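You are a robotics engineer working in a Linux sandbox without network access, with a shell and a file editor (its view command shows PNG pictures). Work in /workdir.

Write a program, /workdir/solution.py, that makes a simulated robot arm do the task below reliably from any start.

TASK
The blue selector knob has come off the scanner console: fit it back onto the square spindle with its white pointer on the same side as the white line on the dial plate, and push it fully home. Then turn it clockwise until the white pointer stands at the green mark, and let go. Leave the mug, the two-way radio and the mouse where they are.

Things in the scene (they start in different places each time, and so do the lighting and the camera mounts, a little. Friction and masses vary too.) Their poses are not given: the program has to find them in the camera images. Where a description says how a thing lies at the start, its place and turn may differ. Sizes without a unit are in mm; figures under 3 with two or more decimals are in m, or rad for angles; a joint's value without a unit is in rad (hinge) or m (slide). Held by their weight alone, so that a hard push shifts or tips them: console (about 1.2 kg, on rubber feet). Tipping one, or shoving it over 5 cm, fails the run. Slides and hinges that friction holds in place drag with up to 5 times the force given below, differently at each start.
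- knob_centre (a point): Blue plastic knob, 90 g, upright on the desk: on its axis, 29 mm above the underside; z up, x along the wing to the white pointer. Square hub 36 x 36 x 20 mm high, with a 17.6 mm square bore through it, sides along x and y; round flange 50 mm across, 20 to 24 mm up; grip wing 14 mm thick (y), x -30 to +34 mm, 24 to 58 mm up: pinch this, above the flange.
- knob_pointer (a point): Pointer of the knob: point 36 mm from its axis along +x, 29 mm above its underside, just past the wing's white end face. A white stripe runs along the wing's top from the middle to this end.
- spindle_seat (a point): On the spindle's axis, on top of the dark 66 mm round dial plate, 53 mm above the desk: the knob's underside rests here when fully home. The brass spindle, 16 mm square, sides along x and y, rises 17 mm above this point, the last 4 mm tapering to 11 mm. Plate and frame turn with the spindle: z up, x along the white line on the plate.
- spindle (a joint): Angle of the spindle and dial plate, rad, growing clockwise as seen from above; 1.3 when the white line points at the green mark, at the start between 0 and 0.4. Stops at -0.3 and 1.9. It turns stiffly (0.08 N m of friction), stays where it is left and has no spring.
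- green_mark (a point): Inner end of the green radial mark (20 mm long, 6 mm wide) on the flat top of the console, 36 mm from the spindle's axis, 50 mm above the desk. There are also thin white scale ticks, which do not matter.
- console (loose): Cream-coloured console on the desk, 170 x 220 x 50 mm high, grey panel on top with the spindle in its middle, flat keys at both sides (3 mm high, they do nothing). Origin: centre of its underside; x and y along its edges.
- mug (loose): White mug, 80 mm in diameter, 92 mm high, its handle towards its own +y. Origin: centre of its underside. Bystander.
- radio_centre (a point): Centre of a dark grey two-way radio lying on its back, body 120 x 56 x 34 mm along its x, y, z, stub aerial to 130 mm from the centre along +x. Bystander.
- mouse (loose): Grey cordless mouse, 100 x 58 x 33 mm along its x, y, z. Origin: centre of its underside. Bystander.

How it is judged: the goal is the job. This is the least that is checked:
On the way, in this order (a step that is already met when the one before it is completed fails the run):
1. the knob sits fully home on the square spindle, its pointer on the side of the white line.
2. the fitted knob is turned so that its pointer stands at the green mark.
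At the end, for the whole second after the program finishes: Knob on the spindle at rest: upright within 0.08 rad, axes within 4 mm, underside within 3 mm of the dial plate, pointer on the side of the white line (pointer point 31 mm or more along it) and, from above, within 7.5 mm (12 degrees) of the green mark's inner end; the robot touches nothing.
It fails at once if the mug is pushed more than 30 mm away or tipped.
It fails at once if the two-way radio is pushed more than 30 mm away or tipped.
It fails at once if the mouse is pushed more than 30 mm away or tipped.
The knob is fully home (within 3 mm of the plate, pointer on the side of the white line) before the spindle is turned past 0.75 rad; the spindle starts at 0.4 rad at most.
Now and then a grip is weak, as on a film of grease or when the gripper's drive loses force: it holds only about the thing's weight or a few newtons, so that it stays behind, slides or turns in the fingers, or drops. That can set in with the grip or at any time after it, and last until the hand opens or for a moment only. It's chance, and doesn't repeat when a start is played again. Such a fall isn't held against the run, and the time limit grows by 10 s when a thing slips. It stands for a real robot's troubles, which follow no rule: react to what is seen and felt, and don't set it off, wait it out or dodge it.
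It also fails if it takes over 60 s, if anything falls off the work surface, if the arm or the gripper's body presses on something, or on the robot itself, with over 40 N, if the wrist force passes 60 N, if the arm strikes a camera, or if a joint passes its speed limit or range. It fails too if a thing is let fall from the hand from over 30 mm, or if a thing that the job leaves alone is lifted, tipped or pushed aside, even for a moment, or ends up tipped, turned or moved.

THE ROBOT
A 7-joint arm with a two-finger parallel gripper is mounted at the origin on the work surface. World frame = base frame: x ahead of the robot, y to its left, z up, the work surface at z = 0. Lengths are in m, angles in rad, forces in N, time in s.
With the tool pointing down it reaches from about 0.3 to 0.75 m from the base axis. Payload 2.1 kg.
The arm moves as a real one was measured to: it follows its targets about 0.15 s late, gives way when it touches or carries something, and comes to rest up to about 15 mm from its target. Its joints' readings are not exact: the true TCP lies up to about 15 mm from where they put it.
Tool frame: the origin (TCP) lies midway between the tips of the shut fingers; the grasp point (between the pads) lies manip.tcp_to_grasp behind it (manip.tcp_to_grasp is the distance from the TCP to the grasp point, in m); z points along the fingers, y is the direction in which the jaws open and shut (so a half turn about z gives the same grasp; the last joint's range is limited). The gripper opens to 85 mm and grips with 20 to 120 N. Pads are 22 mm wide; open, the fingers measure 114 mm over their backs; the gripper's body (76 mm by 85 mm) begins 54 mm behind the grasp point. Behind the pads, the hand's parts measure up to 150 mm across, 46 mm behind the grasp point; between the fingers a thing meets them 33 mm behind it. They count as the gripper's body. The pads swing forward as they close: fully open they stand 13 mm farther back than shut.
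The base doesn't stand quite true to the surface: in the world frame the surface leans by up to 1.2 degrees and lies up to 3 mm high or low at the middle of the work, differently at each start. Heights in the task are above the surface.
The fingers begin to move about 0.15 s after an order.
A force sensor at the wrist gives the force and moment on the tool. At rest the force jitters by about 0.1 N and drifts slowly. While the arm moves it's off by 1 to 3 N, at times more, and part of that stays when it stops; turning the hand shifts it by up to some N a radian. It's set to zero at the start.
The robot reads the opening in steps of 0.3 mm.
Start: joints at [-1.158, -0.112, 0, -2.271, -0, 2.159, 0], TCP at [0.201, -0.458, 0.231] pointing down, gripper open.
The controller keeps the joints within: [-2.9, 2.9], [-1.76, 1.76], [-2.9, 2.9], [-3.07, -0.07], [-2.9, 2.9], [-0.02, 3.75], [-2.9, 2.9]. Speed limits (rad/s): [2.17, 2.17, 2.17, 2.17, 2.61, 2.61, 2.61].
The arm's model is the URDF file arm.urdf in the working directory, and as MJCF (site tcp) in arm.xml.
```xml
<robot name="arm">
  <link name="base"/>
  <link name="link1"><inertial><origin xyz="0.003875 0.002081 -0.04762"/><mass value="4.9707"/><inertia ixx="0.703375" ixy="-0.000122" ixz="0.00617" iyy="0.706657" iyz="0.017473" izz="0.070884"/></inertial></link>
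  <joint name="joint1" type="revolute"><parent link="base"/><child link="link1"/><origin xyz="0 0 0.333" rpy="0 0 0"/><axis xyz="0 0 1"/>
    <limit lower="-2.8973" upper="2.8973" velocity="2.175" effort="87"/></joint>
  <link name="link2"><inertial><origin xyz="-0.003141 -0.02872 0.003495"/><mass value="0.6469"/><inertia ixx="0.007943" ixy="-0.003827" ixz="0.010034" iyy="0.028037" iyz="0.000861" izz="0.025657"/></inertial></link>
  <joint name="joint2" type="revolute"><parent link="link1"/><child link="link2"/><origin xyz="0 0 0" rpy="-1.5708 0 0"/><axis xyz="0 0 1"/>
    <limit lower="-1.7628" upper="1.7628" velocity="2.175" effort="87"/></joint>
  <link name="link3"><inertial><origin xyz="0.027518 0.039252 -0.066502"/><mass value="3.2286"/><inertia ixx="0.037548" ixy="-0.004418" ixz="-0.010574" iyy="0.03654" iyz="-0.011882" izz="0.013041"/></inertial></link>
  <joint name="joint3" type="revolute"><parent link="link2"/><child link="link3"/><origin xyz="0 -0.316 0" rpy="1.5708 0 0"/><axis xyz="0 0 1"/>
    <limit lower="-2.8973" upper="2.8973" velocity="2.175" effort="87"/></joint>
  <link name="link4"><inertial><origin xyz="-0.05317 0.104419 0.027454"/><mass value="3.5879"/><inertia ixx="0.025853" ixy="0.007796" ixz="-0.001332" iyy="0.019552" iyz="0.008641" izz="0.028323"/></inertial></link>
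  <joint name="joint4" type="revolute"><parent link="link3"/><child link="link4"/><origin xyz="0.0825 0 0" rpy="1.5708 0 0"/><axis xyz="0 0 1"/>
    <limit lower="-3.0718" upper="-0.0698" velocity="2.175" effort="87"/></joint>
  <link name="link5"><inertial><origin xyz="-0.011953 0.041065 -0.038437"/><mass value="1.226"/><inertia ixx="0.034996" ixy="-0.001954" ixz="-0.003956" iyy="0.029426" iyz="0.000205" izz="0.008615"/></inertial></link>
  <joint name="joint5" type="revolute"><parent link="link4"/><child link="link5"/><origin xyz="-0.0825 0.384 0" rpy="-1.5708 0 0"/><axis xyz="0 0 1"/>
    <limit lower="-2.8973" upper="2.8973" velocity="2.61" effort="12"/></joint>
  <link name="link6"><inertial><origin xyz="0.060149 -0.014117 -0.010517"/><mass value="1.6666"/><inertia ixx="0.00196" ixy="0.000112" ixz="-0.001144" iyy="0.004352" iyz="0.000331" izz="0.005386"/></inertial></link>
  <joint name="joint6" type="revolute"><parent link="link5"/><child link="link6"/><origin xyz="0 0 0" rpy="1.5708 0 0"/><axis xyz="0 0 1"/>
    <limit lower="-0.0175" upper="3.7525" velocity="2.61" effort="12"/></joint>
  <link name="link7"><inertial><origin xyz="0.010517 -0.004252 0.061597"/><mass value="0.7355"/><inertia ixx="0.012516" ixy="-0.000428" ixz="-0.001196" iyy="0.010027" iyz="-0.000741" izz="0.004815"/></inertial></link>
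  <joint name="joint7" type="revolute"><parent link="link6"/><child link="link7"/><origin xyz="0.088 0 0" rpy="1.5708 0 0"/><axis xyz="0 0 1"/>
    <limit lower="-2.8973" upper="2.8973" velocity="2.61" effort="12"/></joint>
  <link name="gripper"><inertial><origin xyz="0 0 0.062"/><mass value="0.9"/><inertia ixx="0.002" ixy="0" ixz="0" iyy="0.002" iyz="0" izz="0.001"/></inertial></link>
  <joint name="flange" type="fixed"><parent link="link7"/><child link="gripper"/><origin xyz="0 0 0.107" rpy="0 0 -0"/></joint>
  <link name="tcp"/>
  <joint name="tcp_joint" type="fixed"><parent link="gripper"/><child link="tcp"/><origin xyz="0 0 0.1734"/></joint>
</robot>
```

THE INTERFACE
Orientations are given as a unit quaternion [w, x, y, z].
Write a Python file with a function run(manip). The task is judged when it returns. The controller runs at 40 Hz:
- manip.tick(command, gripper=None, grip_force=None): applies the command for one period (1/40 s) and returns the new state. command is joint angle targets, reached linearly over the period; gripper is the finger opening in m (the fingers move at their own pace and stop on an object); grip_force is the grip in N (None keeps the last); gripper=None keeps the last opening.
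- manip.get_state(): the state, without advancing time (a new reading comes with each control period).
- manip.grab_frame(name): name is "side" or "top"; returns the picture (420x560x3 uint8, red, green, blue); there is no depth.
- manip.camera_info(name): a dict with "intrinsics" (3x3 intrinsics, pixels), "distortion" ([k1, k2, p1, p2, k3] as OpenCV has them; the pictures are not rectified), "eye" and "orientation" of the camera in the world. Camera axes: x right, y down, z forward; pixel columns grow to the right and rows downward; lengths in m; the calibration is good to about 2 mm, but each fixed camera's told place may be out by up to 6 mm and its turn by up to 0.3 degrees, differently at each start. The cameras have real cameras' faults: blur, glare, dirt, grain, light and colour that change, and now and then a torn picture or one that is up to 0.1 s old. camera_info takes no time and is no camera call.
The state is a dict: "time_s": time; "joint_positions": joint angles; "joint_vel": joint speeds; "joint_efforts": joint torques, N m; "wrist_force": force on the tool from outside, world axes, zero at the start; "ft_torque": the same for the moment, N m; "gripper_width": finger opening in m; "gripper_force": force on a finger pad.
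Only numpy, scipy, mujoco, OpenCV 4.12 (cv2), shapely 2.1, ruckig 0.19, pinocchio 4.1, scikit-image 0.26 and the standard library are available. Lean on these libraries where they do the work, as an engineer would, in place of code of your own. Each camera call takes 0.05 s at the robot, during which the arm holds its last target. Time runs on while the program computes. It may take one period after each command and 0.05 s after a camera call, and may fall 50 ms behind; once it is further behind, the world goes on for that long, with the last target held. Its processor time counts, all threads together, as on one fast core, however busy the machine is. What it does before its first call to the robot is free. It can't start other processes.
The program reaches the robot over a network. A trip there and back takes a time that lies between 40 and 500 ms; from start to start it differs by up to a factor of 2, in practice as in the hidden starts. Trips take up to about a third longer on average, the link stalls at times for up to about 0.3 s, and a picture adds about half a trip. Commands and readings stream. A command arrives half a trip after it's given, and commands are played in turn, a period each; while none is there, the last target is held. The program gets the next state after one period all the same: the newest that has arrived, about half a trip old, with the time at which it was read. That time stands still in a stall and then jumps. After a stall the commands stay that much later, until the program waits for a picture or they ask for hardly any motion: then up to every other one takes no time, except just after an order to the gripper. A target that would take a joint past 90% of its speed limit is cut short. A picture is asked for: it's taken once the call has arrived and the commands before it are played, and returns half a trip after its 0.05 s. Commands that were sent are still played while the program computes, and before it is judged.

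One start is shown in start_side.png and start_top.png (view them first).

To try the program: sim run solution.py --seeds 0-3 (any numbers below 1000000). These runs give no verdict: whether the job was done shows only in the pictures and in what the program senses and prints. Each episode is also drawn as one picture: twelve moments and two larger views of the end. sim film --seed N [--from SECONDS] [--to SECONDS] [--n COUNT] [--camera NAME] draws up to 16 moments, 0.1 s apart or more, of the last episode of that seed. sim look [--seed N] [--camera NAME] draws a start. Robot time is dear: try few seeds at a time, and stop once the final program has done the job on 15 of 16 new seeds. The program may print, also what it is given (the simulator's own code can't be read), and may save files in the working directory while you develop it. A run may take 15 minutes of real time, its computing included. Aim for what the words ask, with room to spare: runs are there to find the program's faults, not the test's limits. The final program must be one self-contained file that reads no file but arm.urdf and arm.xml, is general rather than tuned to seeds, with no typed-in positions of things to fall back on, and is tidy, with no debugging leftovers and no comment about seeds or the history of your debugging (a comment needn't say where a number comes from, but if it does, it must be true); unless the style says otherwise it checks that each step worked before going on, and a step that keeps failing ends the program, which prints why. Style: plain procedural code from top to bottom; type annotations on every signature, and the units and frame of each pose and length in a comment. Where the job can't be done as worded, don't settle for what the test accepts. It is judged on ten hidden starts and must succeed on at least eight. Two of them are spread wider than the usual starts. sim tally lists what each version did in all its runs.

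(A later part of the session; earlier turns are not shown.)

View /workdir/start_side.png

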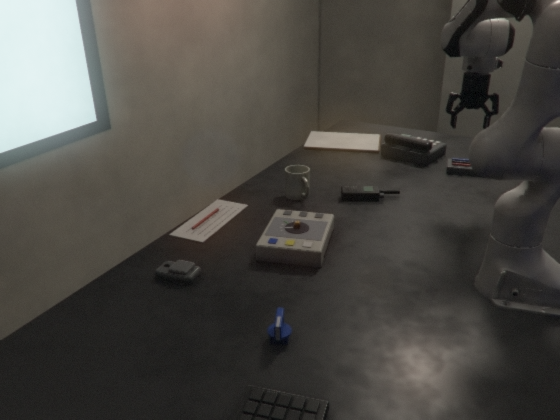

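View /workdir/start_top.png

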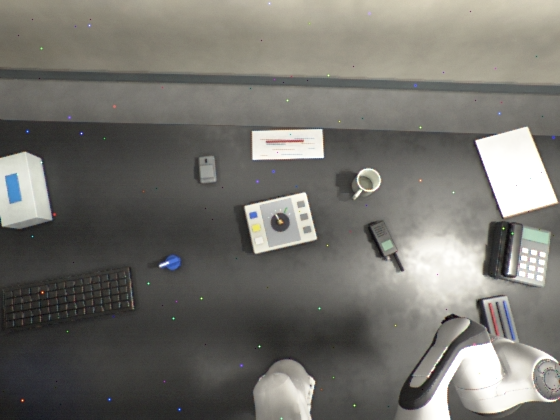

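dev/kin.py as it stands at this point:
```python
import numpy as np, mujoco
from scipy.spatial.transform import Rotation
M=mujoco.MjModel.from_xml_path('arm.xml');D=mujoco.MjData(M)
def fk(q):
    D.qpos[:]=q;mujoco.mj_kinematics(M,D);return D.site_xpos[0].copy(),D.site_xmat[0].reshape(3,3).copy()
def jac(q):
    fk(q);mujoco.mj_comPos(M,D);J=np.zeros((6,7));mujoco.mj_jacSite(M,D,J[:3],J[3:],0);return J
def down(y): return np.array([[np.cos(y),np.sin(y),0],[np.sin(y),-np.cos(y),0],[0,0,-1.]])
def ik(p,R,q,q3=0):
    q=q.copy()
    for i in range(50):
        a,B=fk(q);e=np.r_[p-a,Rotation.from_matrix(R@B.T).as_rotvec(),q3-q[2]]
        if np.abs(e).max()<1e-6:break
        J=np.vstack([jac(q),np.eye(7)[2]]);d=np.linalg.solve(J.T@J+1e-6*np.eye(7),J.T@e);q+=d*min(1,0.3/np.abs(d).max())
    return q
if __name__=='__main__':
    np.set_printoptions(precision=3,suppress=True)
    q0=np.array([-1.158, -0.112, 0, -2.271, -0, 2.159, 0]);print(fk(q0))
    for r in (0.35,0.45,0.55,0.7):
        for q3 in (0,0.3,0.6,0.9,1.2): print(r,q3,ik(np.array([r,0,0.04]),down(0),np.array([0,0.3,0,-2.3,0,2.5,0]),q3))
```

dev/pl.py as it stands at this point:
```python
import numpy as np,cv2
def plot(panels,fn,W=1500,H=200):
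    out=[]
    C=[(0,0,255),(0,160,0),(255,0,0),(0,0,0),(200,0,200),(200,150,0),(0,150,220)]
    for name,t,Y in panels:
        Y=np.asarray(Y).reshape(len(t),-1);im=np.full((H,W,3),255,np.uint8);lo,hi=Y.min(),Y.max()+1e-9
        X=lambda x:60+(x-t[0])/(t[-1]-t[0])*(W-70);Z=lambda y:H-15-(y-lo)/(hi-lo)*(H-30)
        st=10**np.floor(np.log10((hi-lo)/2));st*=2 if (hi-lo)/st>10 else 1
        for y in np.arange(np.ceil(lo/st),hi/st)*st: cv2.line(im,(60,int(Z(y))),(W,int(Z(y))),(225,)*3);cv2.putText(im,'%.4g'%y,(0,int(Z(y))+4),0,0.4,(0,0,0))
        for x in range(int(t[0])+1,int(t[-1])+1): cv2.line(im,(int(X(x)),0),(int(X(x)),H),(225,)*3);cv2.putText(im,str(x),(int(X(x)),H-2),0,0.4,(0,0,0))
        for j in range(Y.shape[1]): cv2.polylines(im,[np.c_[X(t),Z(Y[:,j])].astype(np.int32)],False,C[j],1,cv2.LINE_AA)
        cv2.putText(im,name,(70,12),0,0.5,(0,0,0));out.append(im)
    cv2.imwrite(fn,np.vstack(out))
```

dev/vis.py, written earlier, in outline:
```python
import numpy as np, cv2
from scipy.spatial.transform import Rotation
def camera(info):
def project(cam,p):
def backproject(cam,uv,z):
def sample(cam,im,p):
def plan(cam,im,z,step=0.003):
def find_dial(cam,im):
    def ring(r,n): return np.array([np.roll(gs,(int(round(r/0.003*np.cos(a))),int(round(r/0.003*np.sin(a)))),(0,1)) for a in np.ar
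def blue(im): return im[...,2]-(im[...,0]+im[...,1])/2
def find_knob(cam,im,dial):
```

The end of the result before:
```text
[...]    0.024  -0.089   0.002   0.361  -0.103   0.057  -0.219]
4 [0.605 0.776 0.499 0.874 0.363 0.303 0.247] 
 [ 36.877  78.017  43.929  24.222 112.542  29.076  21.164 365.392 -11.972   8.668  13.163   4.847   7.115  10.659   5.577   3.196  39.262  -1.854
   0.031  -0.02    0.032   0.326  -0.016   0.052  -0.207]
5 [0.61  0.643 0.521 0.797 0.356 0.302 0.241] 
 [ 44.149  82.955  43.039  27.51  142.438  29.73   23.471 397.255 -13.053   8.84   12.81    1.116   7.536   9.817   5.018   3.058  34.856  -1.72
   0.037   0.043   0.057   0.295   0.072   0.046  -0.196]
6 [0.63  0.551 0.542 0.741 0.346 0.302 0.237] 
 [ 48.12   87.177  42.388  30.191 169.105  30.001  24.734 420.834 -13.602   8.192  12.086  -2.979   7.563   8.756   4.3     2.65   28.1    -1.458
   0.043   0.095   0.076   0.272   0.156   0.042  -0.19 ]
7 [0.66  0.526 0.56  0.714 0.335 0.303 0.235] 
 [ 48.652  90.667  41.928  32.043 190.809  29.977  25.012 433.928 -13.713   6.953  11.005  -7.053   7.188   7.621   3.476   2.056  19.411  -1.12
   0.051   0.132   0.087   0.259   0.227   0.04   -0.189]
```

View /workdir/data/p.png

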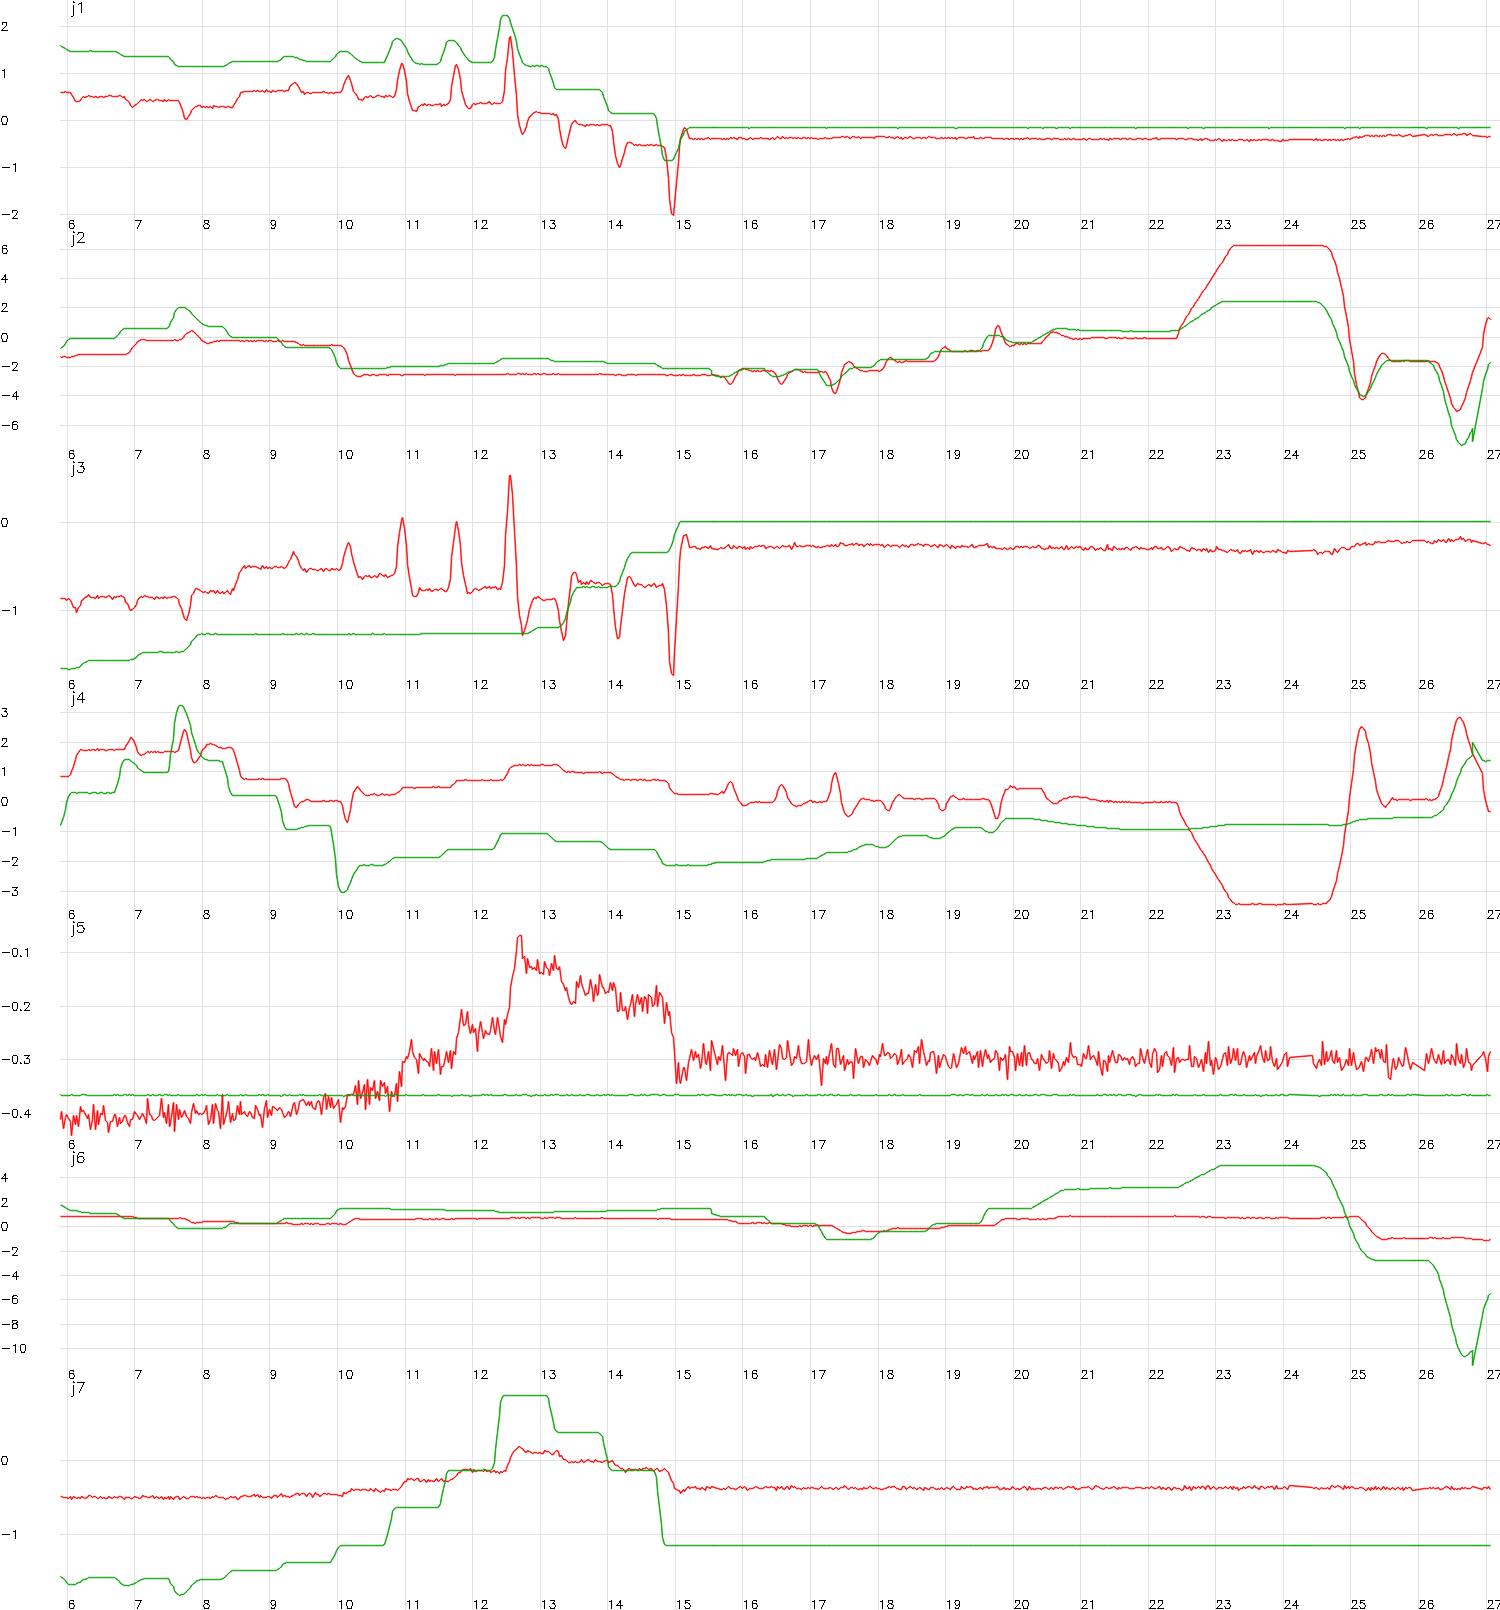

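```bash
cd /workdir; cat > dev/c.py <<'E'
import pickle,glob,sys;sys.path.insert(0,'dev')
from kin import *;from pl import *
np.set_printoptions(precision=3,suppress=True,linewidth=150)
d=pickle.load(open(sorted(glob.glob('data/exp*'))[0],'rb'));L=d['L']
g=lambda k:np.array([l[2][k] for l in L]);t=g('time_s');qc=np.array([l[1] for l in L]);q=g('joint_positions');v=g('joint_vel');tau=g('joint_efforts')
tag=np.array([l[0] for l in L])
def grav(x):
    D.qpos[:]=x;D.qvel[:]=0;mujoco.mj_forward(M,D);return D.qfrc_bias.copy()
def jf(x):
    J=jac(x);r=-0.1734*fk(x)[1][:,2];J[:3]+=np.cross(J[3:].T,r).T;return J
G=np.array([grav(x) for x in q]);Js=np.array([jf(x) for x in q])
idx=np.where((t>1.3)&(t<24))[0]
for lag in range(4,9):
    e=qc[idx-lag]-q[idx];J=Js[idx];A=[]
    for x in (e,-v[idx]):
        for j in range(7): a=np.zeros_like(x);a[:,j]=x[:,j];A.append(a)
        w=np.einsum('nij,nj->ni',J,x)
        for sl in (slice(0,3),slice(3,6)): A.append(np.einsum('nij,ni->nj',J[:,sl],w[:,sl]))
    for j in range(7): a=np.zeros_like(e);a[:,j]=1;A.append(a)
    A=np.stack(A,-1).reshape(-1,len(A));b=(tau-G)[idx].ravel();c=np.linalg.lstsq(A,b,rcond=None)[0]
    print(lag,np.std((A@c-b).reshape(-1,7),0),'\n',c[:9],'\n',c[9:18],'\n',c[18:])
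for j in range(7):
    for s in (1,-1):
        m=(s*v[:,j]>0.01)&(s*v[:,j]<0.15)&(np.abs(g('wrist_force')).max(1)<3)
        print(j,s,m.sum(),np.percentile((tau-G)[m,j],[25,50,75]) if m.any() else '')
E
python3 dev/c.py
```

```text
4 [0.566 0.565 0.452 0.464 0.097 0.158 0.082] 
 [  9.747  37.387  48.849   5.058  53.249  28.991  19.627 502.106  -2.936] 
 [ 3.452  7.149 15.916  2.859  5.851  4.745  3.309 58.771  0.738] 
 [ 0.196 -0.114 -0.027  0.155 -0.157  0.147 -0.193]
5 [0.504 0.43  0.424 0.371 0.075 0.12  0.055] 
 [ 20.751  36.869  54.05   11.031  58.803  28.783  18.917 574.272   1.25 ] 
 [ 4.938  7.088 11.773  4.071  4.564  4.021  2.741 55.591  1.311] 
 [ 0.108  0.042  0.001  0.115 -0.085  0.097 -0.148]
6 [0.456 0.325 0.402 0.29  0.056 0.086 0.038] 
 [ 28.803  35.363  59.326  16.531  61.26   28.617  17.218 642.891   5.011] 
 [ 5.478  6.839  6.241  4.887  3.687  3.237  2.127 48.585  1.643] 
 [ 0.043  0.179  0.036  0.078 -0.03   0.052 -0.118]
7 [0.459 0.288 0.398 0.261 0.043 0.063 0.031] 
 [ 31.164  34.932  63.814  19.832  64.793  28.55   15.533 690.5     7.632] 
 [ 4.995  6.687 -0.202  4.989  3.131  2.39   1.61  36.725  1.707] 
 [ 0.017  0.285  0.071  0.049  0.015  0.019 -0.103]
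8 [0.509 0.318 0.414 0.293 0.035 0.055 0.029] 
 [ 28.503  36.661  66.799  19.942  69.779  28.512  14.531 709.81    8.97 ] 
 [ 3.973  6.643 -6.062  4.371  2.826  1.509  1.237 21.068  1.587] 
 [ 0.027  0.357  0.097  0.024  0.05   0.002 -0.096]
0 1 70 [-0.295  0.468  1.32 ]
0 -1 29 [-2.014 -0.277 -0.05 ]
1 1 253 [-0.717 -0.316 -0.054]
1 -1 97 [-3.563 -2.477 -1.692]
2 1 47 [0.619 1.159 2.666]
2 -1 78 [-2.088 -1.578 -1.074]
3 1 106 [1.611 2.057 2.283]
3 -1 86 [-0.293 -0.033  0.199]
4 1 8 [-0.313  0.312  0.772]
4 -1 3 [-0.354 -0.334 -0.332]
5 1 118 [0.83  0.85  0.891]
5 -1 103 [-0.95  -0.885 -0.862]
6 1 46 [0.473 0.49  0.516]
6 -1 55 [-0.5   -0.484 -0.474]
```

```bash
cd /workdir; cat > dev/sur.py <<'E'
import sys,pickle,glob;sys.path.insert(0,'dev')
from kin import *;from pl import *
np.set_printoptions(precision=2,suppress=True,linewidth=150)
Kq=np.array([40,30,50,25,35,25,10.]);Kqd=np.array([4,6,5,5,3,2,1.]);Kx=np.array([750]*3+[15.]*3);Kxd=np.array([37]*3+[2.]*3)
def jf(x):
    J=jac(x);r=-0.1734*fk(x)[1][:,2];J[:3]+=np.cross(J[3:].T,r).T;return J
def Kof(q): J=jf(q);return np.diag(Kq)+J.T@(Kx[:,None]*J)
class Arm:
    def __init__(s,q,fr,lag):
        s.m=mujoco.MjModel.from_xml_path('arm.xml');s.m.opt.timestep=0.0025;s.m.opt.gravity[:]=0;s.m.dof_frictionloss[:]=fr;s.m.opt.noslip_iterations=5
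        s.d=mujoco.MjData(s.m);s.d.qpos[:]=q;s.buf=[q.copy()]*(lag+1)
    def tick(s,qc):
        s.buf.append(qc.copy());a,b=s.buf.pop(0),s.buf[0];J=jf(s.d.qpos);K=np.diag(Kq)+J.T@(Kx[:,None]*J);Dm=np.diag(Kqd)+J.T@(Kxd[:,None]*J)
        for i in range(10):
            s.d.qfrc_applied[:]=K@(a+(b-a)*(i+1)/10-s.d.qpos)-Dm@s.d.qvel-2.2*J[2];mujoco.mj_step(s.m,s.d)
        return s.d.qpos.copy()
FR=np.array([0.45,1.1,1.0,1.0,0.5,0.85,0.48])
if __name__=='__main__':
    d=pickle.load(open(sorted(glob.glob('data/exp*'))[0],'rb'));L=d['L'][:850]
    t=np.array([l[2]['time_s'] for l in L]);qc=np.array([l[1] for l in L]);q=np.array([l[2]['joint_positions'] for l in L])
    a=Arm(q[0],FR,5);qs=np.array([a.tick(x) for x in qc]);P=lambda Q:np.array([fk(x)[0] for x in Q])*1e3
    pan=[('ax%d'%j,t,np.clip(np.c_[(P(q)-P(qc))[:,j],(P(qs)-P(qc))[:,j]],-12,12)) for j in range(3)]
    q0=qc[300]
    for per,amp in((4,1.0),(4,1.5),(6,1.2),(8,1.2)):
        a=Arm(q0,FR,0);o=[];p0=fk(q0)[0];x=q0
        for i in range(400):
            p=p0+np.array([[0,0,0],[.004,0,0],[.004,.003,0],[0,0,.01],[0,0,0]][i//80]);x=ik(p,down(0),x)
            dq=np.linalg.solve(Kof(x),FR*amp*np.array([1,1,1,1,1,1,1]))*(1 if i%per<per/2 else -1)
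            o.append((fk(a.tick(x+dq))[0]-p)*1e3)
        print(per,amp,dq*100);pan.append(('%d %g'%(per,amp),np.arange(400)/40,np.array(o)))
    plot(pan,'data/p.png',H=220)
E
python3 dev/sur.py
```

View /workdir/data/p.png

```text
4 1.0 [ 0.37 -1.53 -0.73 -1.22 -0.6  -1.69 -1.84]
4 1.5 [ 0.56 -2.29 -1.1  -1.83 -0.89 -2.53 -2.76]
6 1.2 [ 0.45 -1.83 -0.88 -1.46 -0.72 -2.02 -2.2 ]
8 1.2 [ 0.45 -1.83 -0.88 -1.46 -0.72 -2.02 -2.2 ]
```

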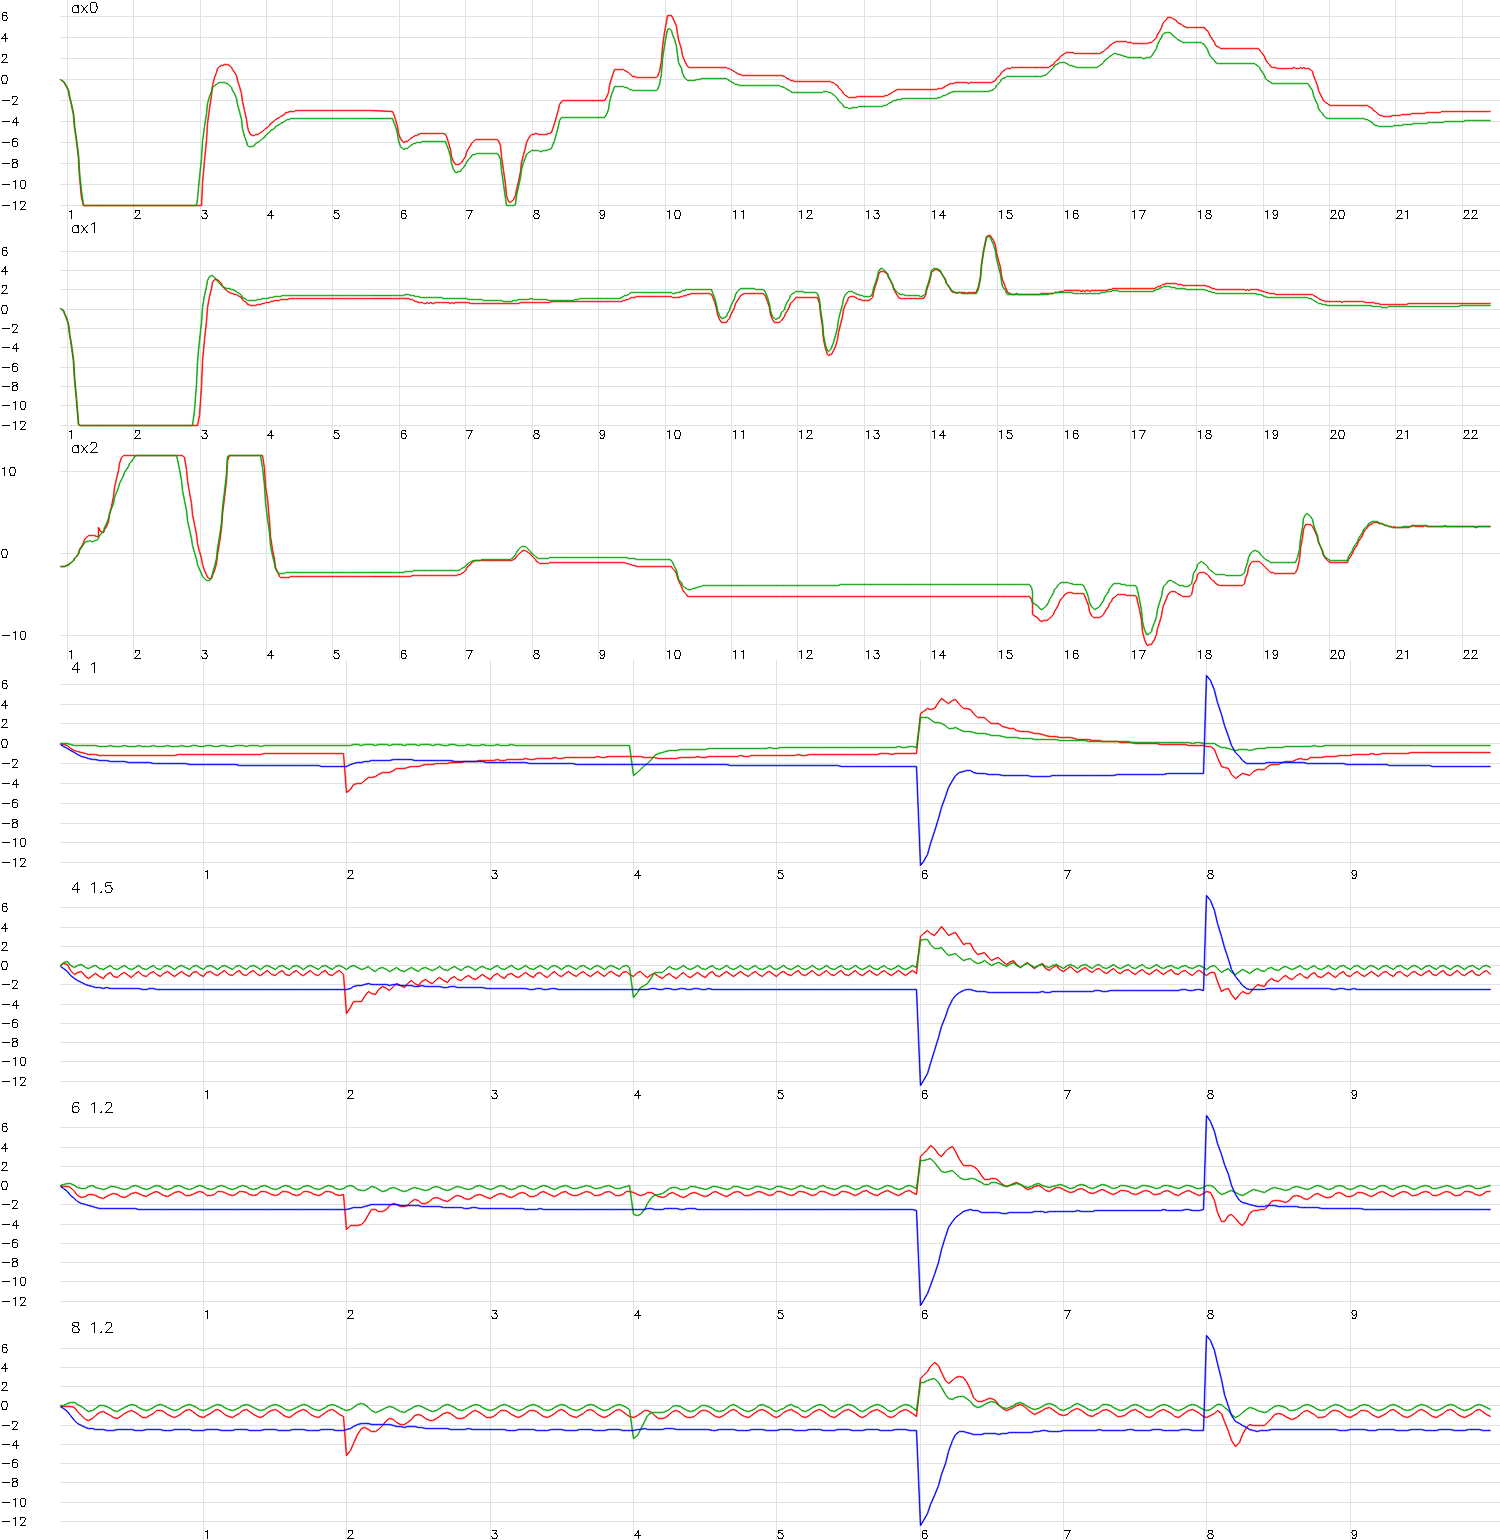

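```bash
cd /workdir; python3 - <<'E'
import pickle,glob,numpy as np
np.set_printoptions(precision=3,suppress=True)
d=pickle.load(open(sorted(glob.glob('data/exp*'))[0],'rb'));L=d['L']
for i,l in enumerate(L):
    s=l[2]
    if 31.7<s['time_s']<32.5 or (s['time_s']>32.5 and i%25==0): print(l[0],s['time_s'],s['gripper_width'],round(s['gripper_force'],2),s['wrist_force'],s['ft_torque'])
E
```

```text
close 31.725 0.049276 0.15 [-0.474  1.09   0.447] [-0.12  -0.197  0.028]
close 31.75 0.045466 0.17 [-0.122  1.223  0.422] [-0.123 -0.233  0.027]
close 31.775 0.041909999999999996 0.24 [0.11  1.313 0.456] [-0.103 -0.281  0.03 ]
close 31.8 0.0381 0.25 [-0.101  1.404  0.437] [-0.101 -0.258  0.022]
close 31.825 0.03429 0.23 [-0.198  1.35   0.491] [-0.108 -0.261  0.027]
close 31.85 0.03048 0.23 [-0.164  1.48   0.393] [-0.109 -0.263  0.027]
close 31.875 0.02667 0.23 [-0.22   1.433  0.451] [-0.119 -0.262  0.028]
close 31.9 0.02286 0.23 [-0.199  1.218  0.333] [-0.118 -0.253  0.021]
close 31.925 0.019303999999999998 0.23 [-0.139  1.26   0.33 ] [-0.112 -0.242  0.034]
close 31.95 0.015493999999999999 0.2 [-0.218  1.405  0.277] [-0.099 -0.246  0.019]
close 31.975 0.013208 60.68 [-0.35   2.233  0.414] [ 0.091 -0.192  0.068]
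close 32.0 0.013208 60.57 [0.247 2.156 0.185] [ 0.191 -0.268 -0.039]
close 32.025 0.013208 60.57 [ 0.235  2.003 -0.084] [ 0.061 -0.248  0.006]
close 32.05 0.013208 60.56 [-0.313  1.652 -1.116] [-0.045 -0.155  0.018]
close 32.075 0.013208 60.56 [-0.644  1.668 -1.341] [-0.058 -0.119  0.026]
close 32.1 0.013208 60.56 [-0.599  1.291 -1.079] [-0.099 -0.127  0.027]
close 32.125 0.013208 60.56 [-0.035  1.558 -0.777] [-0.027 -0.191  0.01 ]
close 32.15 0.013208 60.44 [-0.533  1.482 -0.995] [-0.075 -0.17   0.046]
close 32.175 0.013208 60.44 [-0.666  1.314 -1.076] [-0.099 -0.117  0.039]
close 32.2 0.013462 43.34 [-0.217  1.479 -0.69 ] [-0.058 -0.182  0.021]
close 32.225 0.013715999999999999 21.07 [-0.499  1.574 -0.885] [-0.041 -0.161  0.017]
close 32.25 0.013715999999999999 16.31 [-0.822  1.482 -0.925] [-0.058 -0.093  0.021]
close 32.2667 0.013715999999999999 15.15 [-0.429  1.574 -0.663] [-0.06  -0.16   0.015]
close 32.3 0.013715999999999999 14.26 [-0.403  1.522 -0.788] [-0.04  -0.159  0.02 ]
close 32.325 0.013715999999999999 14.01 [-0.746  1.554 -0.84 ] [-0.038 -0.128  0.017]
close 32.3417 0.013715999999999999 13.94 [-0.454  1.654 -0.803] [-0.045 -0.135  0.025]
close 32.375 0.013715999999999999 13.88 [-0.275  1.715 -0.823] [-0.058 -0.155  0.023]
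close 32.4 0.013715999999999999 13.87 [-0.544  1.552 -0.968] [-0.04  -0.129  0.014]
close 32.425 0.013715999999999999 13.86 [-0.535  1.705 -0.914] [-0.04  -0.132  0.022]
close 32.45 0.013715999999999999 13.86 [-0.467  1.582 -0.876] [-0.063 -0.145  0.023]
close 32.475 0.013715999999999999 13.86 [-0.517  1.533 -0.755] [-0.064 -0.129  0.036]
lift 33.2333 0.013715999999999999 13.85 [-0.577  1.515 -0.81 ] [-0.048 -0.14   0.023]
lift 33.8583 0.013715999999999999 13.89 [ 0.165  2.149 -0.976] [-0.076 -0.092  0.016]
lift 34.4833 0.013715999999999999 13.85 [-0.446  1.494 -0.984] [-0.091 -0.066  0.025]
carry 35.4167 0.013715999999999999 13.85 [-0.484  1.652 -0.765] [-0.081 -0.104  0.019]
carry 36.0417 0.013715999999999999 13.85 [-0.873  2.335 -1.496] [-0.024 -0.048  0.026]
carry 36.6667 0.013715999999999999 13.88 [0.306 1.071 0.996] [-0.109 -0.047  0.008]
carry 37.2917 0.013715999999999999 13.88 [ 0.598  1.223 -0.816] [-0.118 -0.05   0.016]
carry 37.9167 0.013715999999999999 13.85 [ 0.069  1.495 -0.781] [-0.069 -0.019  0.032]
yaw 38.8417 0.013715999999999999 13.85 [ 0.092  1.235 -0.943] [-0.073 -0.037  0.037]
yaw 39.4667 0.013715999999999999 13.86 [ 0.232  2.782 -1.31 ] [-0.043  0.014  0.004]
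yaw 40.0917 0.013715999999999999 13.86 [ 0.074  0.546 -0.964] [-0.013  0.009  0.002]
yaw 40.8833 0.013715999999999999 13.86 [ 0.028  0.608 -0.639] [-0.001 -0.     0.011]
yaw 41.5083 0.013715999999999999 13.86 [ 0.983 -0.03  -0.298] [-0.044 -0.002  0.006]
yaw 42.125 0.013715999999999999 13.86 [-0.069  1.32  -0.603] [-0.065 -0.032  0.034]
yaw 42.7583 0.013715999999999999 13.86 [ 0.125  1.239 -0.675] [-0.071 -0.026  0.026]
ramp2 43.3833 0.013715999999999999 13.86 [-0.171  1.238 -0.449] [-0.058 -0.046  0.021]
ramp2 44.0083 0.013715999999999999 13.86 [ 0.047  1.229 -0.44 ] [-0.057 -0.073  0.028]
ramp2 44.6333 0.013715999999999999 13.86 [ 0.409  1.496 -0.765] [-0.053 -0.094  0.022]
ramp2 45.2583 0.01397 14.08 [-1.031  1.336  5.442] [-0.079  0.246  0.017]
ramp2 45.8833 0.01397 13.85 [-1.668  1.409 11.208] [0.006 0.369 0.011]
ramp2 46.5083 0.01397 13.83 [-1.689  1.612 11.297] [0.    0.367 0.019]
```

```bash
cd /workdir; cat > dev/part_vis.py <<'E'
"""Fit the blue selector knob onto the console's spindle and turn it to the green mark.

Units: m, rad, N and s unless a comment says otherwise. Frames:
  world  the robot's base frame as the side camera sees it; everything is planned in it
  top    the base frame as the top camera sees it, shifted to match the world at the dial
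  arm    the base frame as the joint readings give it; world = arm + arm.offset
  hand   origin at the TCP, x along the pads, z up when the fingers point down
  knob   origin at the centre of its underside, x towards the pointer, z up
  dial   origin at the spindle seat, z up
A pose is a 4x4 matrix. A yaw is counter-clockwise from world +x, seen from above.
"""
from functools import partial
from types import SimpleNamespace
from typing import Any, Callable

import cv2
import mujoco
import numpy as np
import ruckig
from scipy.spatial.transform import Rotation

Array = np.ndarray
Faces = list[tuple[str, Array]]  # (paint, corners in m), in the order they are drawn

# Heights in m above the desk.
PANEL_Z = 0.050
SEAT_Z = 0.053
SPINDLE_LENGTH = 0.017  # m above the seat

SUPERSAMPLE = 5  # drawn points per pixel, each way
BLUR = 0.65  # px
UP = np.array([0.0, 0.0, 1.0])


# ---------------------------------------------------------------- geometry

def make_pose(position: Array, yaw: float, pitch: float = 0.0, roll: float = 0.0) -> Array:
    """Pose at position (m), turned about z, then its own y, then its own x (rad)."""
    pose = np.eye(4)
    pose[:3, :3] = Rotation.from_euler("ZYX", [yaw, pitch, roll]).as_matrix()
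    pose[:3, 3] = position
    return pose


def transform(pose: Array, points: Array) -> Array:
    """Points (m) from the pose's own frame into the frame the pose is given in."""
    return points @ pose[:3, :3].T + pose[:3, 3]


def yaw_of(pose: Array) -> float:
    """Direction (rad) of the pose's x axis, seen from above."""
    return float(np.arctan2(pose[1, 0], pose[0, 0]))


def wrap(angle: float) -> float:
    """The same angle (rad) between -pi and pi."""
    return (angle + np.pi) % (2 * np.pi) - np.pi


def heading(yaw: float | Array) -> Array:
    """Level unit vector(s) at the given yaw (rad)."""
    return np.stack([np.cos(yaw), np.sin(yaw), np.zeros_like(yaw)], axis=-1)


def rectangle(x0: float, x1: float, half_y: float, z: float) -> Array:
    """Corners (m) of a level rectangle, counter-clockwise."""
    return np.array([[x0, -half_y, z], [x1, -half_y, z], [x1, half_y, z], [x0, half_y, z]])


def circle(radius: float, z: float, count: int = 24) -> Array:
    """Points (m) on a level circle, counter-clockwise."""
    return radius * heading(np.arange(count) * 2 * np.pi / count) + z * UP


# ---------------------------------------------------------------- cameras

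def read_camera(manip: Any, name: str) -> SimpleNamespace:
    """Calibration of a camera: intrinsics in px, eye in m, axes as a rotation matrix."""
    info = manip.camera_info(name)
    return SimpleNamespace(
        name=name,
        intrinsics=np.array(info["intrinsics"], float),
        distortion=np.array(info["distortion"], float),
        eye=np.array(info["eye"], float),
        axes=Rotation.from_quat(np.roll(info["orientation"], -1)).as_matrix())


def project(camera: SimpleNamespace, points: Array) -> Array:
    """Pixels (column, row) of world points (m)."""
    local = (points - camera.eye) @ camera.axes
    x, y = local[..., 0] / local[..., 2], local[..., 1] / local[..., 2]
    k1, k2, p1, p2, k3 = camera.distortion
    r2 = x * x + y * y
    radial = 1 + r2 * (k1 + r2 * (k2 + r2 * k3))
    bent = np.stack([x * radial + 2 * p1 * x * y + p2 * (r2 + 2 * x * x),
                     y * radial + 2 * p2 * x * y + p1 * (r2 + 2 * y * y)], axis=-1)
    return bent * np.diag(camera.intrinsics)[:2] + camera.intrinsics[:2, 2]


def along_ray(camera: SimpleNamespace, point: Array, z: float) -> Array:
    """The world point (m) at height z (m) that the camera sees in the same pixel as point."""
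    ray = point - camera.eye
    return camera.eye + ray * (z - camera.eye[2]) / ray[2]


def sample(camera: SimpleNamespace, image: Array, points: Array) -> Array:
    """Colours that the image shows at a 2-D array of world points (m)."""
    pixels = project(camera, points).astype(np.float32)
    return cv2.remap(image, pixels, None, cv2.INTER_LINEAR, borderMode=cv2.BORDER_REPLICATE)


def level_grid(low: Array, high: Array, z: float, step: float) -> Array:
    """World points (m) at height z, spaced by step between the corners low and high (x, y)."""
    x, y = np.meshgrid(np.arange(low[0], high[0], step), np.arange(low[1], high[1], step),
                       indexing="ij")
    return np.stack([x, y, np.full_like(x, z)], axis=-1)


def polar_profile(camera: SimpleNamespace, image: Array, centre: Array,
                  inner: float, outer: float) -> tuple[Array, Array]:
    """Yaws (rad) round centre (world, m), and mean colours between two radii (m) at each."""
    yaws = np.radians(np.arange(-180, 180))
    points = centre + heading(yaws)[:, None] * np.linspace(inner, outer, 12)[:, None]
    return yaws, sample(camera, image, points).mean(axis=1)


# ---------------------------------------------------------------- shapes

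def prism_faces(name: str, base: Array, top: Array, pose: Array, eye: Array) -> Faces:
    """The faces of a convex prism that are seen from eye (world, m).

    base and top are its outlines (m) in the frame given by pose, counter-clockwise.
    """
    base, top = transform(pose, base), transform(pose, top)
    count = len(base)
    after = np.roll(np.arange(count), -1)
    sides = np.stack([base, base[after], top[after], top], axis=1)
    seen = np.sum(np.cross(base[after] - base, top - base) * (eye - base), axis=1) > 0
    faces = [(f"{name} {i * 4 // count}", sides[i]) for i in np.flatnonzero(seen)]
    if pose[:3, 2] @ (eye - top[0]) > 0:
        faces.append((f"{name} top", top))
    if pose[:3, 2] @ (eye - base[0]) < 0:
        faces.append((f"{name} base", base))
    return faces


def box_faces(name: str, x0: float, x1: float, half_y: float, z0: float, z1: float,
              pose: Array, eye: Array) -> Faces:
    """The seen faces of a box whose extents (m) are in the frame given by pose."""
    return prism_faces(name, rectangle(x0, x1, half_y, z0), rectangle(x0, x1, half_y, z1),
                       pose, eye)


def knob_faces(pose: Array, eye: Array) -> Faces:
    """The knob at pose (world) as seen from eye (world, m); sizes in m, knob frame."""
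    local_eye = transform(np.linalg.inv(pose), eye)
    hub = box_faces("blue hub", -0.018, 0.018, 0.018, 0.0, 0.020, pose, eye)
    flange = prism_faces("blue flange", circle(0.025, 0.020), circle(0.025, 0.024), pose, eye)
    wing = box_faces("blue wing", -0.030, 0.034, 0.007, 0.024, 0.058, pose, eye)
    if local_eye[0] > 0.034:
        end = np.array([[0.035, y, z] for y, z in
                        [(-0.004, 0.025), (0.004, 0.025), (0.004, 0.058), (-0.004, 0.058)]])
        wing.append(("white end", transform(pose, end)))
    if local_eye[2] > 0.058:
        wing.append(("white stripe", transform(pose, rectangle(0.002, 0.035, 0.004, 0.0585))))
    return hub + flange + wing if local_eye[2] > 0.022 else wing + flange + hub


def dial_faces(seat: Array, line_yaw: float, mark_yaw: float, eye: Array) -> Faces:
    """Mark, plate, line and spindle round seat (world, m); sizes in m, dial frame."""
    pose = make_pose(seat, line_yaw)
    drop = PANEL_Z - SEAT_Z
    faces = [("mark", transform(make_pose(seat, mark_yaw), rectangle(0.036, 0.056, 0.003, drop)))]
    faces += [("plate", corners) for _, corners in
              prism_faces("plate", circle(0.033, drop, 32), circle(0.033, 0.0, 32), pose, eye)]
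    faces.append(("line", transform(pose, rectangle(0.010, 0.032, 0.002, 0.0))))
    faces += box_faces("shaft", -0.008, 0.008, 0.008, 0.0, 0.013, pose, eye)
    return faces + prism_faces("taper", rectangle(-0.008, 0.008, 0.008, 0.013),
                               rectangle(-0.0055, 0.0055, 0.0055, SPINDLE_LENGTH), pose, eye)


# ---------------------------------------------------------------- fitting shapes to pictures

def make_view(camera: SimpleNamespace, image: Array, outline: Array, margin: int,
              backdrop: Array | None = None, hidden: Array | None = None,
              luma_weight: float = 1.0) -> SimpleNamespace:
    """The pixels to fit: those within margin (px) of the hull of outline (world, m).

    backdrop is a picture without the shape in it; the hull of hidden (world, m) is left out.
    """
    pixels = project(camera, outline)
    corner = np.floor(pixels.min(axis=0)).astype(int) - margin - 3
    size = np.ceil(pixels.max(axis=0)).astype(int) + margin + 4 - corner
    mask = np.zeros(size[::-1], np.uint8)
    cv2.fillConvexPoly(mask, cv2.convexHull(np.round(pixels - corner).astype(np.int32)), 1)
    mask = cv2.dilate(mask, cv2.getStructuringElement(cv2.MORPH_ELLIPSE, (2 * margin + 1,) * 2))
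    if hidden is not None:
        hull = cv2.convexHull(np.round(project(camera, hidden) - corner).astype(np.int32))
        cv2.fillConvexPoly(mask, hull, 0)
    rows, columns = np.nonzero(mask)
    where = (np.clip(rows + corner[1], 0, image.shape[0] - 1),
             np.clip(columns + corner[0], 0, image.shape[1] - 1))
    # Brightness, blueness and greenness.
    mix = np.array([[luma_weight / 3] * 3, [-0.5, -0.5, 1.0], [-0.7, 0.7, 0.0]]).T
    return SimpleNamespace(
        camera=camera, corner=corner, size=size, mask=mask > 0, colours=image[where] @ mix,
        backdrop=None if backdrop is None else backdrop[where] @ mix,
        weights=np.ones(len(rows)))


def coverage(view: SimpleNamespace, faces: Faces) -> tuple[list[str], Array]:
    """The paints, and the share that the background and each paint have of each pixel."""
    paints = list(dict.fromkeys(paint for paint, _ in faces))
    canvas = np.zeros(view.size[::-1] * SUPERSAMPLE, np.uint8)
    pixels = project(view.camera, np.concatenate([corners for _, corners in faces]))
    points = np.round(((pixels - view.corner + 0.5) * SUPERSAMPLE - 0.5) * 16).astype(np.int32)
    start = 0
    for paint, corners in faces:
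        cv2.fillConvexPoly(canvas, points[start:start + len(corners)],
                           paints.index(paint) + 1, shift=4)
        start += len(corners)
    shares = []
    for index in range(len(paints) + 1):
        share = cv2.resize(cv2.compare(canvas, index, cv2.CMP_EQ), tuple(view.size),
                           interpolation=cv2.INTER_AREA).astype(np.float32) / 255
        shares.append(cv2.GaussianBlur(share, (5, 5), BLUR)[view.mask])
    return paints, np.array(shares, float).T


def misfit(view: SimpleNamespace, faces: Faces) -> tuple[Array, dict[str, Array]]:
    """Picture minus drawing for each pixel, and the colours of the paints that fit best."""
    paints, shares = coverage(view, faces)
    errors, colours = [], []
    for channel in range(3):
        terms = shares
        if view.backdrop is not None:
            terms = np.column_stack([shares, shares[:, 0] * view.backdrop[:, channel]])
        weighted = terms.T * view.weights
        colour = np.linalg.solve(weighted @ terms + 0.01 * np.eye(terms.shape[1]),
                                 weighted @ view.colours[:, channel])
        errors.append(view.colours[:, channel] - terms @ colour)
        colours.append(colour[:len(paints) + 1])
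    return np.array(errors).T, dict(zip(["background"] + paints, np.array(colours).T))


def fit_shape(view: SimpleNamespace, draw: Callable[[Array, Array], Faces], start: Array,
              steps: list[float], rounds: int = 8) -> SimpleNamespace:
    """Adjust the values that draw(values, eye) takes until its faces match the view.

    steps gives, in each value's own unit, a change that moves the drawing by about 0.4 px.
    The result has the values, the paints' colours and the unexplained share of the variance.
    """
    values, eye = np.array(start, float), view.camera.eye
    view.weights[:] = 1.0
    for _ in range(rounds):
        lengths = np.linalg.norm(misfit(view, draw(values, eye))[0], axis=1)
        view.weights = 1 / (1 + (lengths / (3 * np.median(lengths) + 1e-6)) ** 2)
        root = np.sqrt(view.weights)[:, None]
        pairs = np.array([[(root * misfit(view, draw(values + sign * step, eye))[0]).ravel()
                           for sign in (1, -1)] for step in np.diag(steps)])
        slopes = (pairs[:, 0] - pairs[:, 1]).T / 2
        change = -np.linalg.lstsq(slopes, pairs.mean(axis=(0, 1)), rcond=1e-3)[0]
        values += np.clip(1.3 * change, -3, 3) * steps
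        if np.abs(change).max() < 0.06:
            break
    errors, colours = misfit(view, draw(values, eye))
    return SimpleNamespace(values=values, colours=colours,
                           unexplained=np.sum(errors ** 2) / np.sum(np.var(view.colours, axis=0))
                           / len(errors))
E
cat > dev/t1.py <<'E'
import sys,pickle,glob,time;sys.path.insert(0,'dev')
from part_vis import *
import vis
np.set_printoptions(precision=4,suppress=True,linewidth=150)
class Mn:
    def __init__(s,i):s.i=i
    def camera_info(s,n):return s.i[n]
def show(view,faces,s=8):
    e,_=misfit(view,faces);o=[]
    mix=np.linalg.inv(np.array([[view.lw/3]*3,[-0.5,-0.5,1.0],[-0.7,0.7,0.0]]).T) if hasattr(view,'lw') else np.linalg.inv(np.array([[1/3]*3,[-0.5,-0.5,1.0],[-0.7,0.7,0.0]]).T)
    for v in(view.colours@mix,(view.colours-e)@mix,128+3*e@mix):
        im=np.zeros(view.mask.shape+(3,));im[view.mask]=v;o.append(cv2.resize(np.clip(im,0,255).astype(np.uint8),(200,200),interpolation=cv2.INTER_NEAREST))
    return np.hstack(o)
if __name__=='__main__':
  rows=[]
  for f in sorted(glob.glob('data/cap*')):
    d=pickle.load(open(f,'rb'));m=Mn(d['info']);top,side=read_camera(m,'top'),read_camera(m,'side')
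    for sl in(slice(0,2),slice(2,5)):
        T,S=[np.median(d[n][sl],0).astype(np.float32) for n in('top','side')]
        c=vis.camera(d['info']['top']);p,_=vis.find_dial(c,T);k,ky,_=vis.find_knob(c,T,p)
        a,v=polar_profile(top,T,p,0.015,0.03);ly=a[v.mean(1).argmax()];a,g=polar_profile(top,T,p,0.038,0.054);my=a[(g[:,1]-(g[:,0]+g[:,2])/2).argmax()]
        def dd(v,eye):return dial_faces(np.r_[v[:2],SEAT_Z],v[2],v[3],eye)
        t0=time.process_time();o=[]
        vw=make_view(top,T,p+circle(0.052,0),0);r=fit_shape(vw,dd,[p[0],p[1],ly,my],[.0013,.0013,.06,.04]);o.append(show(vw,dd(r.values,top.eye)))
        print('top ',r.values,r.unexplained,time.process_time()-t0);x=r.values
        for i in range(2):
            vw=make_view(side,S,np.r_[x[:2],SEAT_Z]+circle(0.050,0),0);r=fit_shape(vw,dd,x,[.001,.002,.06,.04]);x=r.values
        o.append(show(vw,dd(r.values,side.eye)));print('side',r.values,r.unexplained,time.process_time()-t0)
        def dk(v,eye):return knob_faces(make_pose(np.r_[v[:2],0],v[2]),eye)
        vw=make_view(top,T,np.r_[k+circle(0.04,-.035),k+circle(0.04,.023)],1)
        rs=[fit_shape(vw,dk,[k[0],k[1],ky+s],[.0013,.0013,.06],14) for s in(0,)];r=rs[0]
        o.append(show(vw,dk(r.values,top.eye)));print('knob',r.values,r.unexplained,k,ky,time.process_time()-t0)
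    rows.append(np.hstack(o))
  cv2.imwrite('data/p.png',np.vstack(rows)[:,:,::-1])
E
python3 dev/t1.py
```

View /workdir/data/p.png

```text
top  [ 0.643   0.0175  0.063  -0.9407] 0.04607630115596895 0.10635716000000017
side [ 0.6319  0.0244  0.114  -0.6452] 0.08113994092681417 0.2245446000000002
knob [ 0.6585 -0.1868  1.4633] 0.07261352996465129 [ 0.653 -0.19   0.035] 1.2217304763960306 0.27186668
top  [ 0.643   0.0175  0.0567 -0.9409] 0.04564667522592021 0.10575777000000008
side [ 0.632   0.0243  0.1165 -0.6632] 0.0845639306708245 0.24481656000000007
knob [ 0.6585 -0.1868  1.463 ] 0.07350896521882029 [ 0.653 -0.19   0.035] 1.2217304763960306 0.2987030100000001
top  [ 0.4585  0.0028  0.6738 -0.6024] 0.03643949038770807 0.04595950900000001
side [ 0.4587  0.0035  0.5831 -0.6221] 0.04475236944324257 0.12662959899999993
knob [0.3756 0.359  6.1641] 0.12313793115011035 [0.371 0.359 0.035] 6.1086523819801535 0.1715656889999999
top  [ 0.4586  0.0029  0.675  -0.605 ] 0.03743816461147566 0.05809525000000004
side [ 0.4587  0.0035  0.5903 -0.6221] 0.04487750025644115 0.11560371000000025
knob [0.3757 0.359  6.1651] 0.12419550814141231 [0.371 0.359 0.035] 6.1086523819801535 0.15886454000000017
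top  [ 0.4824 -0.0959  0.1838 -0.8934] 0.043322992454308304 0.046698609999999974
side [ 0.4825 -0.0839  0.1672 -0.9062] 0.06485433534255661 0.1663986599999996
knob [ 0.505  -0.2681  3.4411] 0.2366473951938655 [ 0.506 -0.262  0.035] 3.6651914291880923 0.3050042599999996
top  [ 0.4824 -0.0958  0.1783 -0.8932] 0.039802502671384 0.06165438000000023
side [ 0.4825 -0.0839  0.1671 -0.9054] 0.06502033479032465 0.1906117700000003
knob [ 0.5049 -0.268   3.4382] 0.23213205674815776 [ 0.506 -0.262  0.035] 3.6651914291880923 0.2525668900000002
top  [ 0.6175  0.1288  0.8364 -0.3817] 0.041941919924232594 0.06395076
side [ 0.6164  0.1258  0.8402 -0.3686] 0.07051128414124574 0.15243300000000026
knob [0.4957 0.2957 4.1769] 0.12352578805438486 [0.494 0.299 0.035] 4.363323129985824 0.20645921000000023
top  [ 0.6176  0.1288  0.84   -0.3827] 0.043595471493405154 0.06378178000000023
side [ 0.6163  0.1259  0.8321 -0.3689] 0.0672832139621481 0.1198449100000003
knob [0.4958 0.2959 4.177 ] 0.12235380509186487 [0.494 0.299 0.035] 4.363323129985824 0.1641247400000001
```

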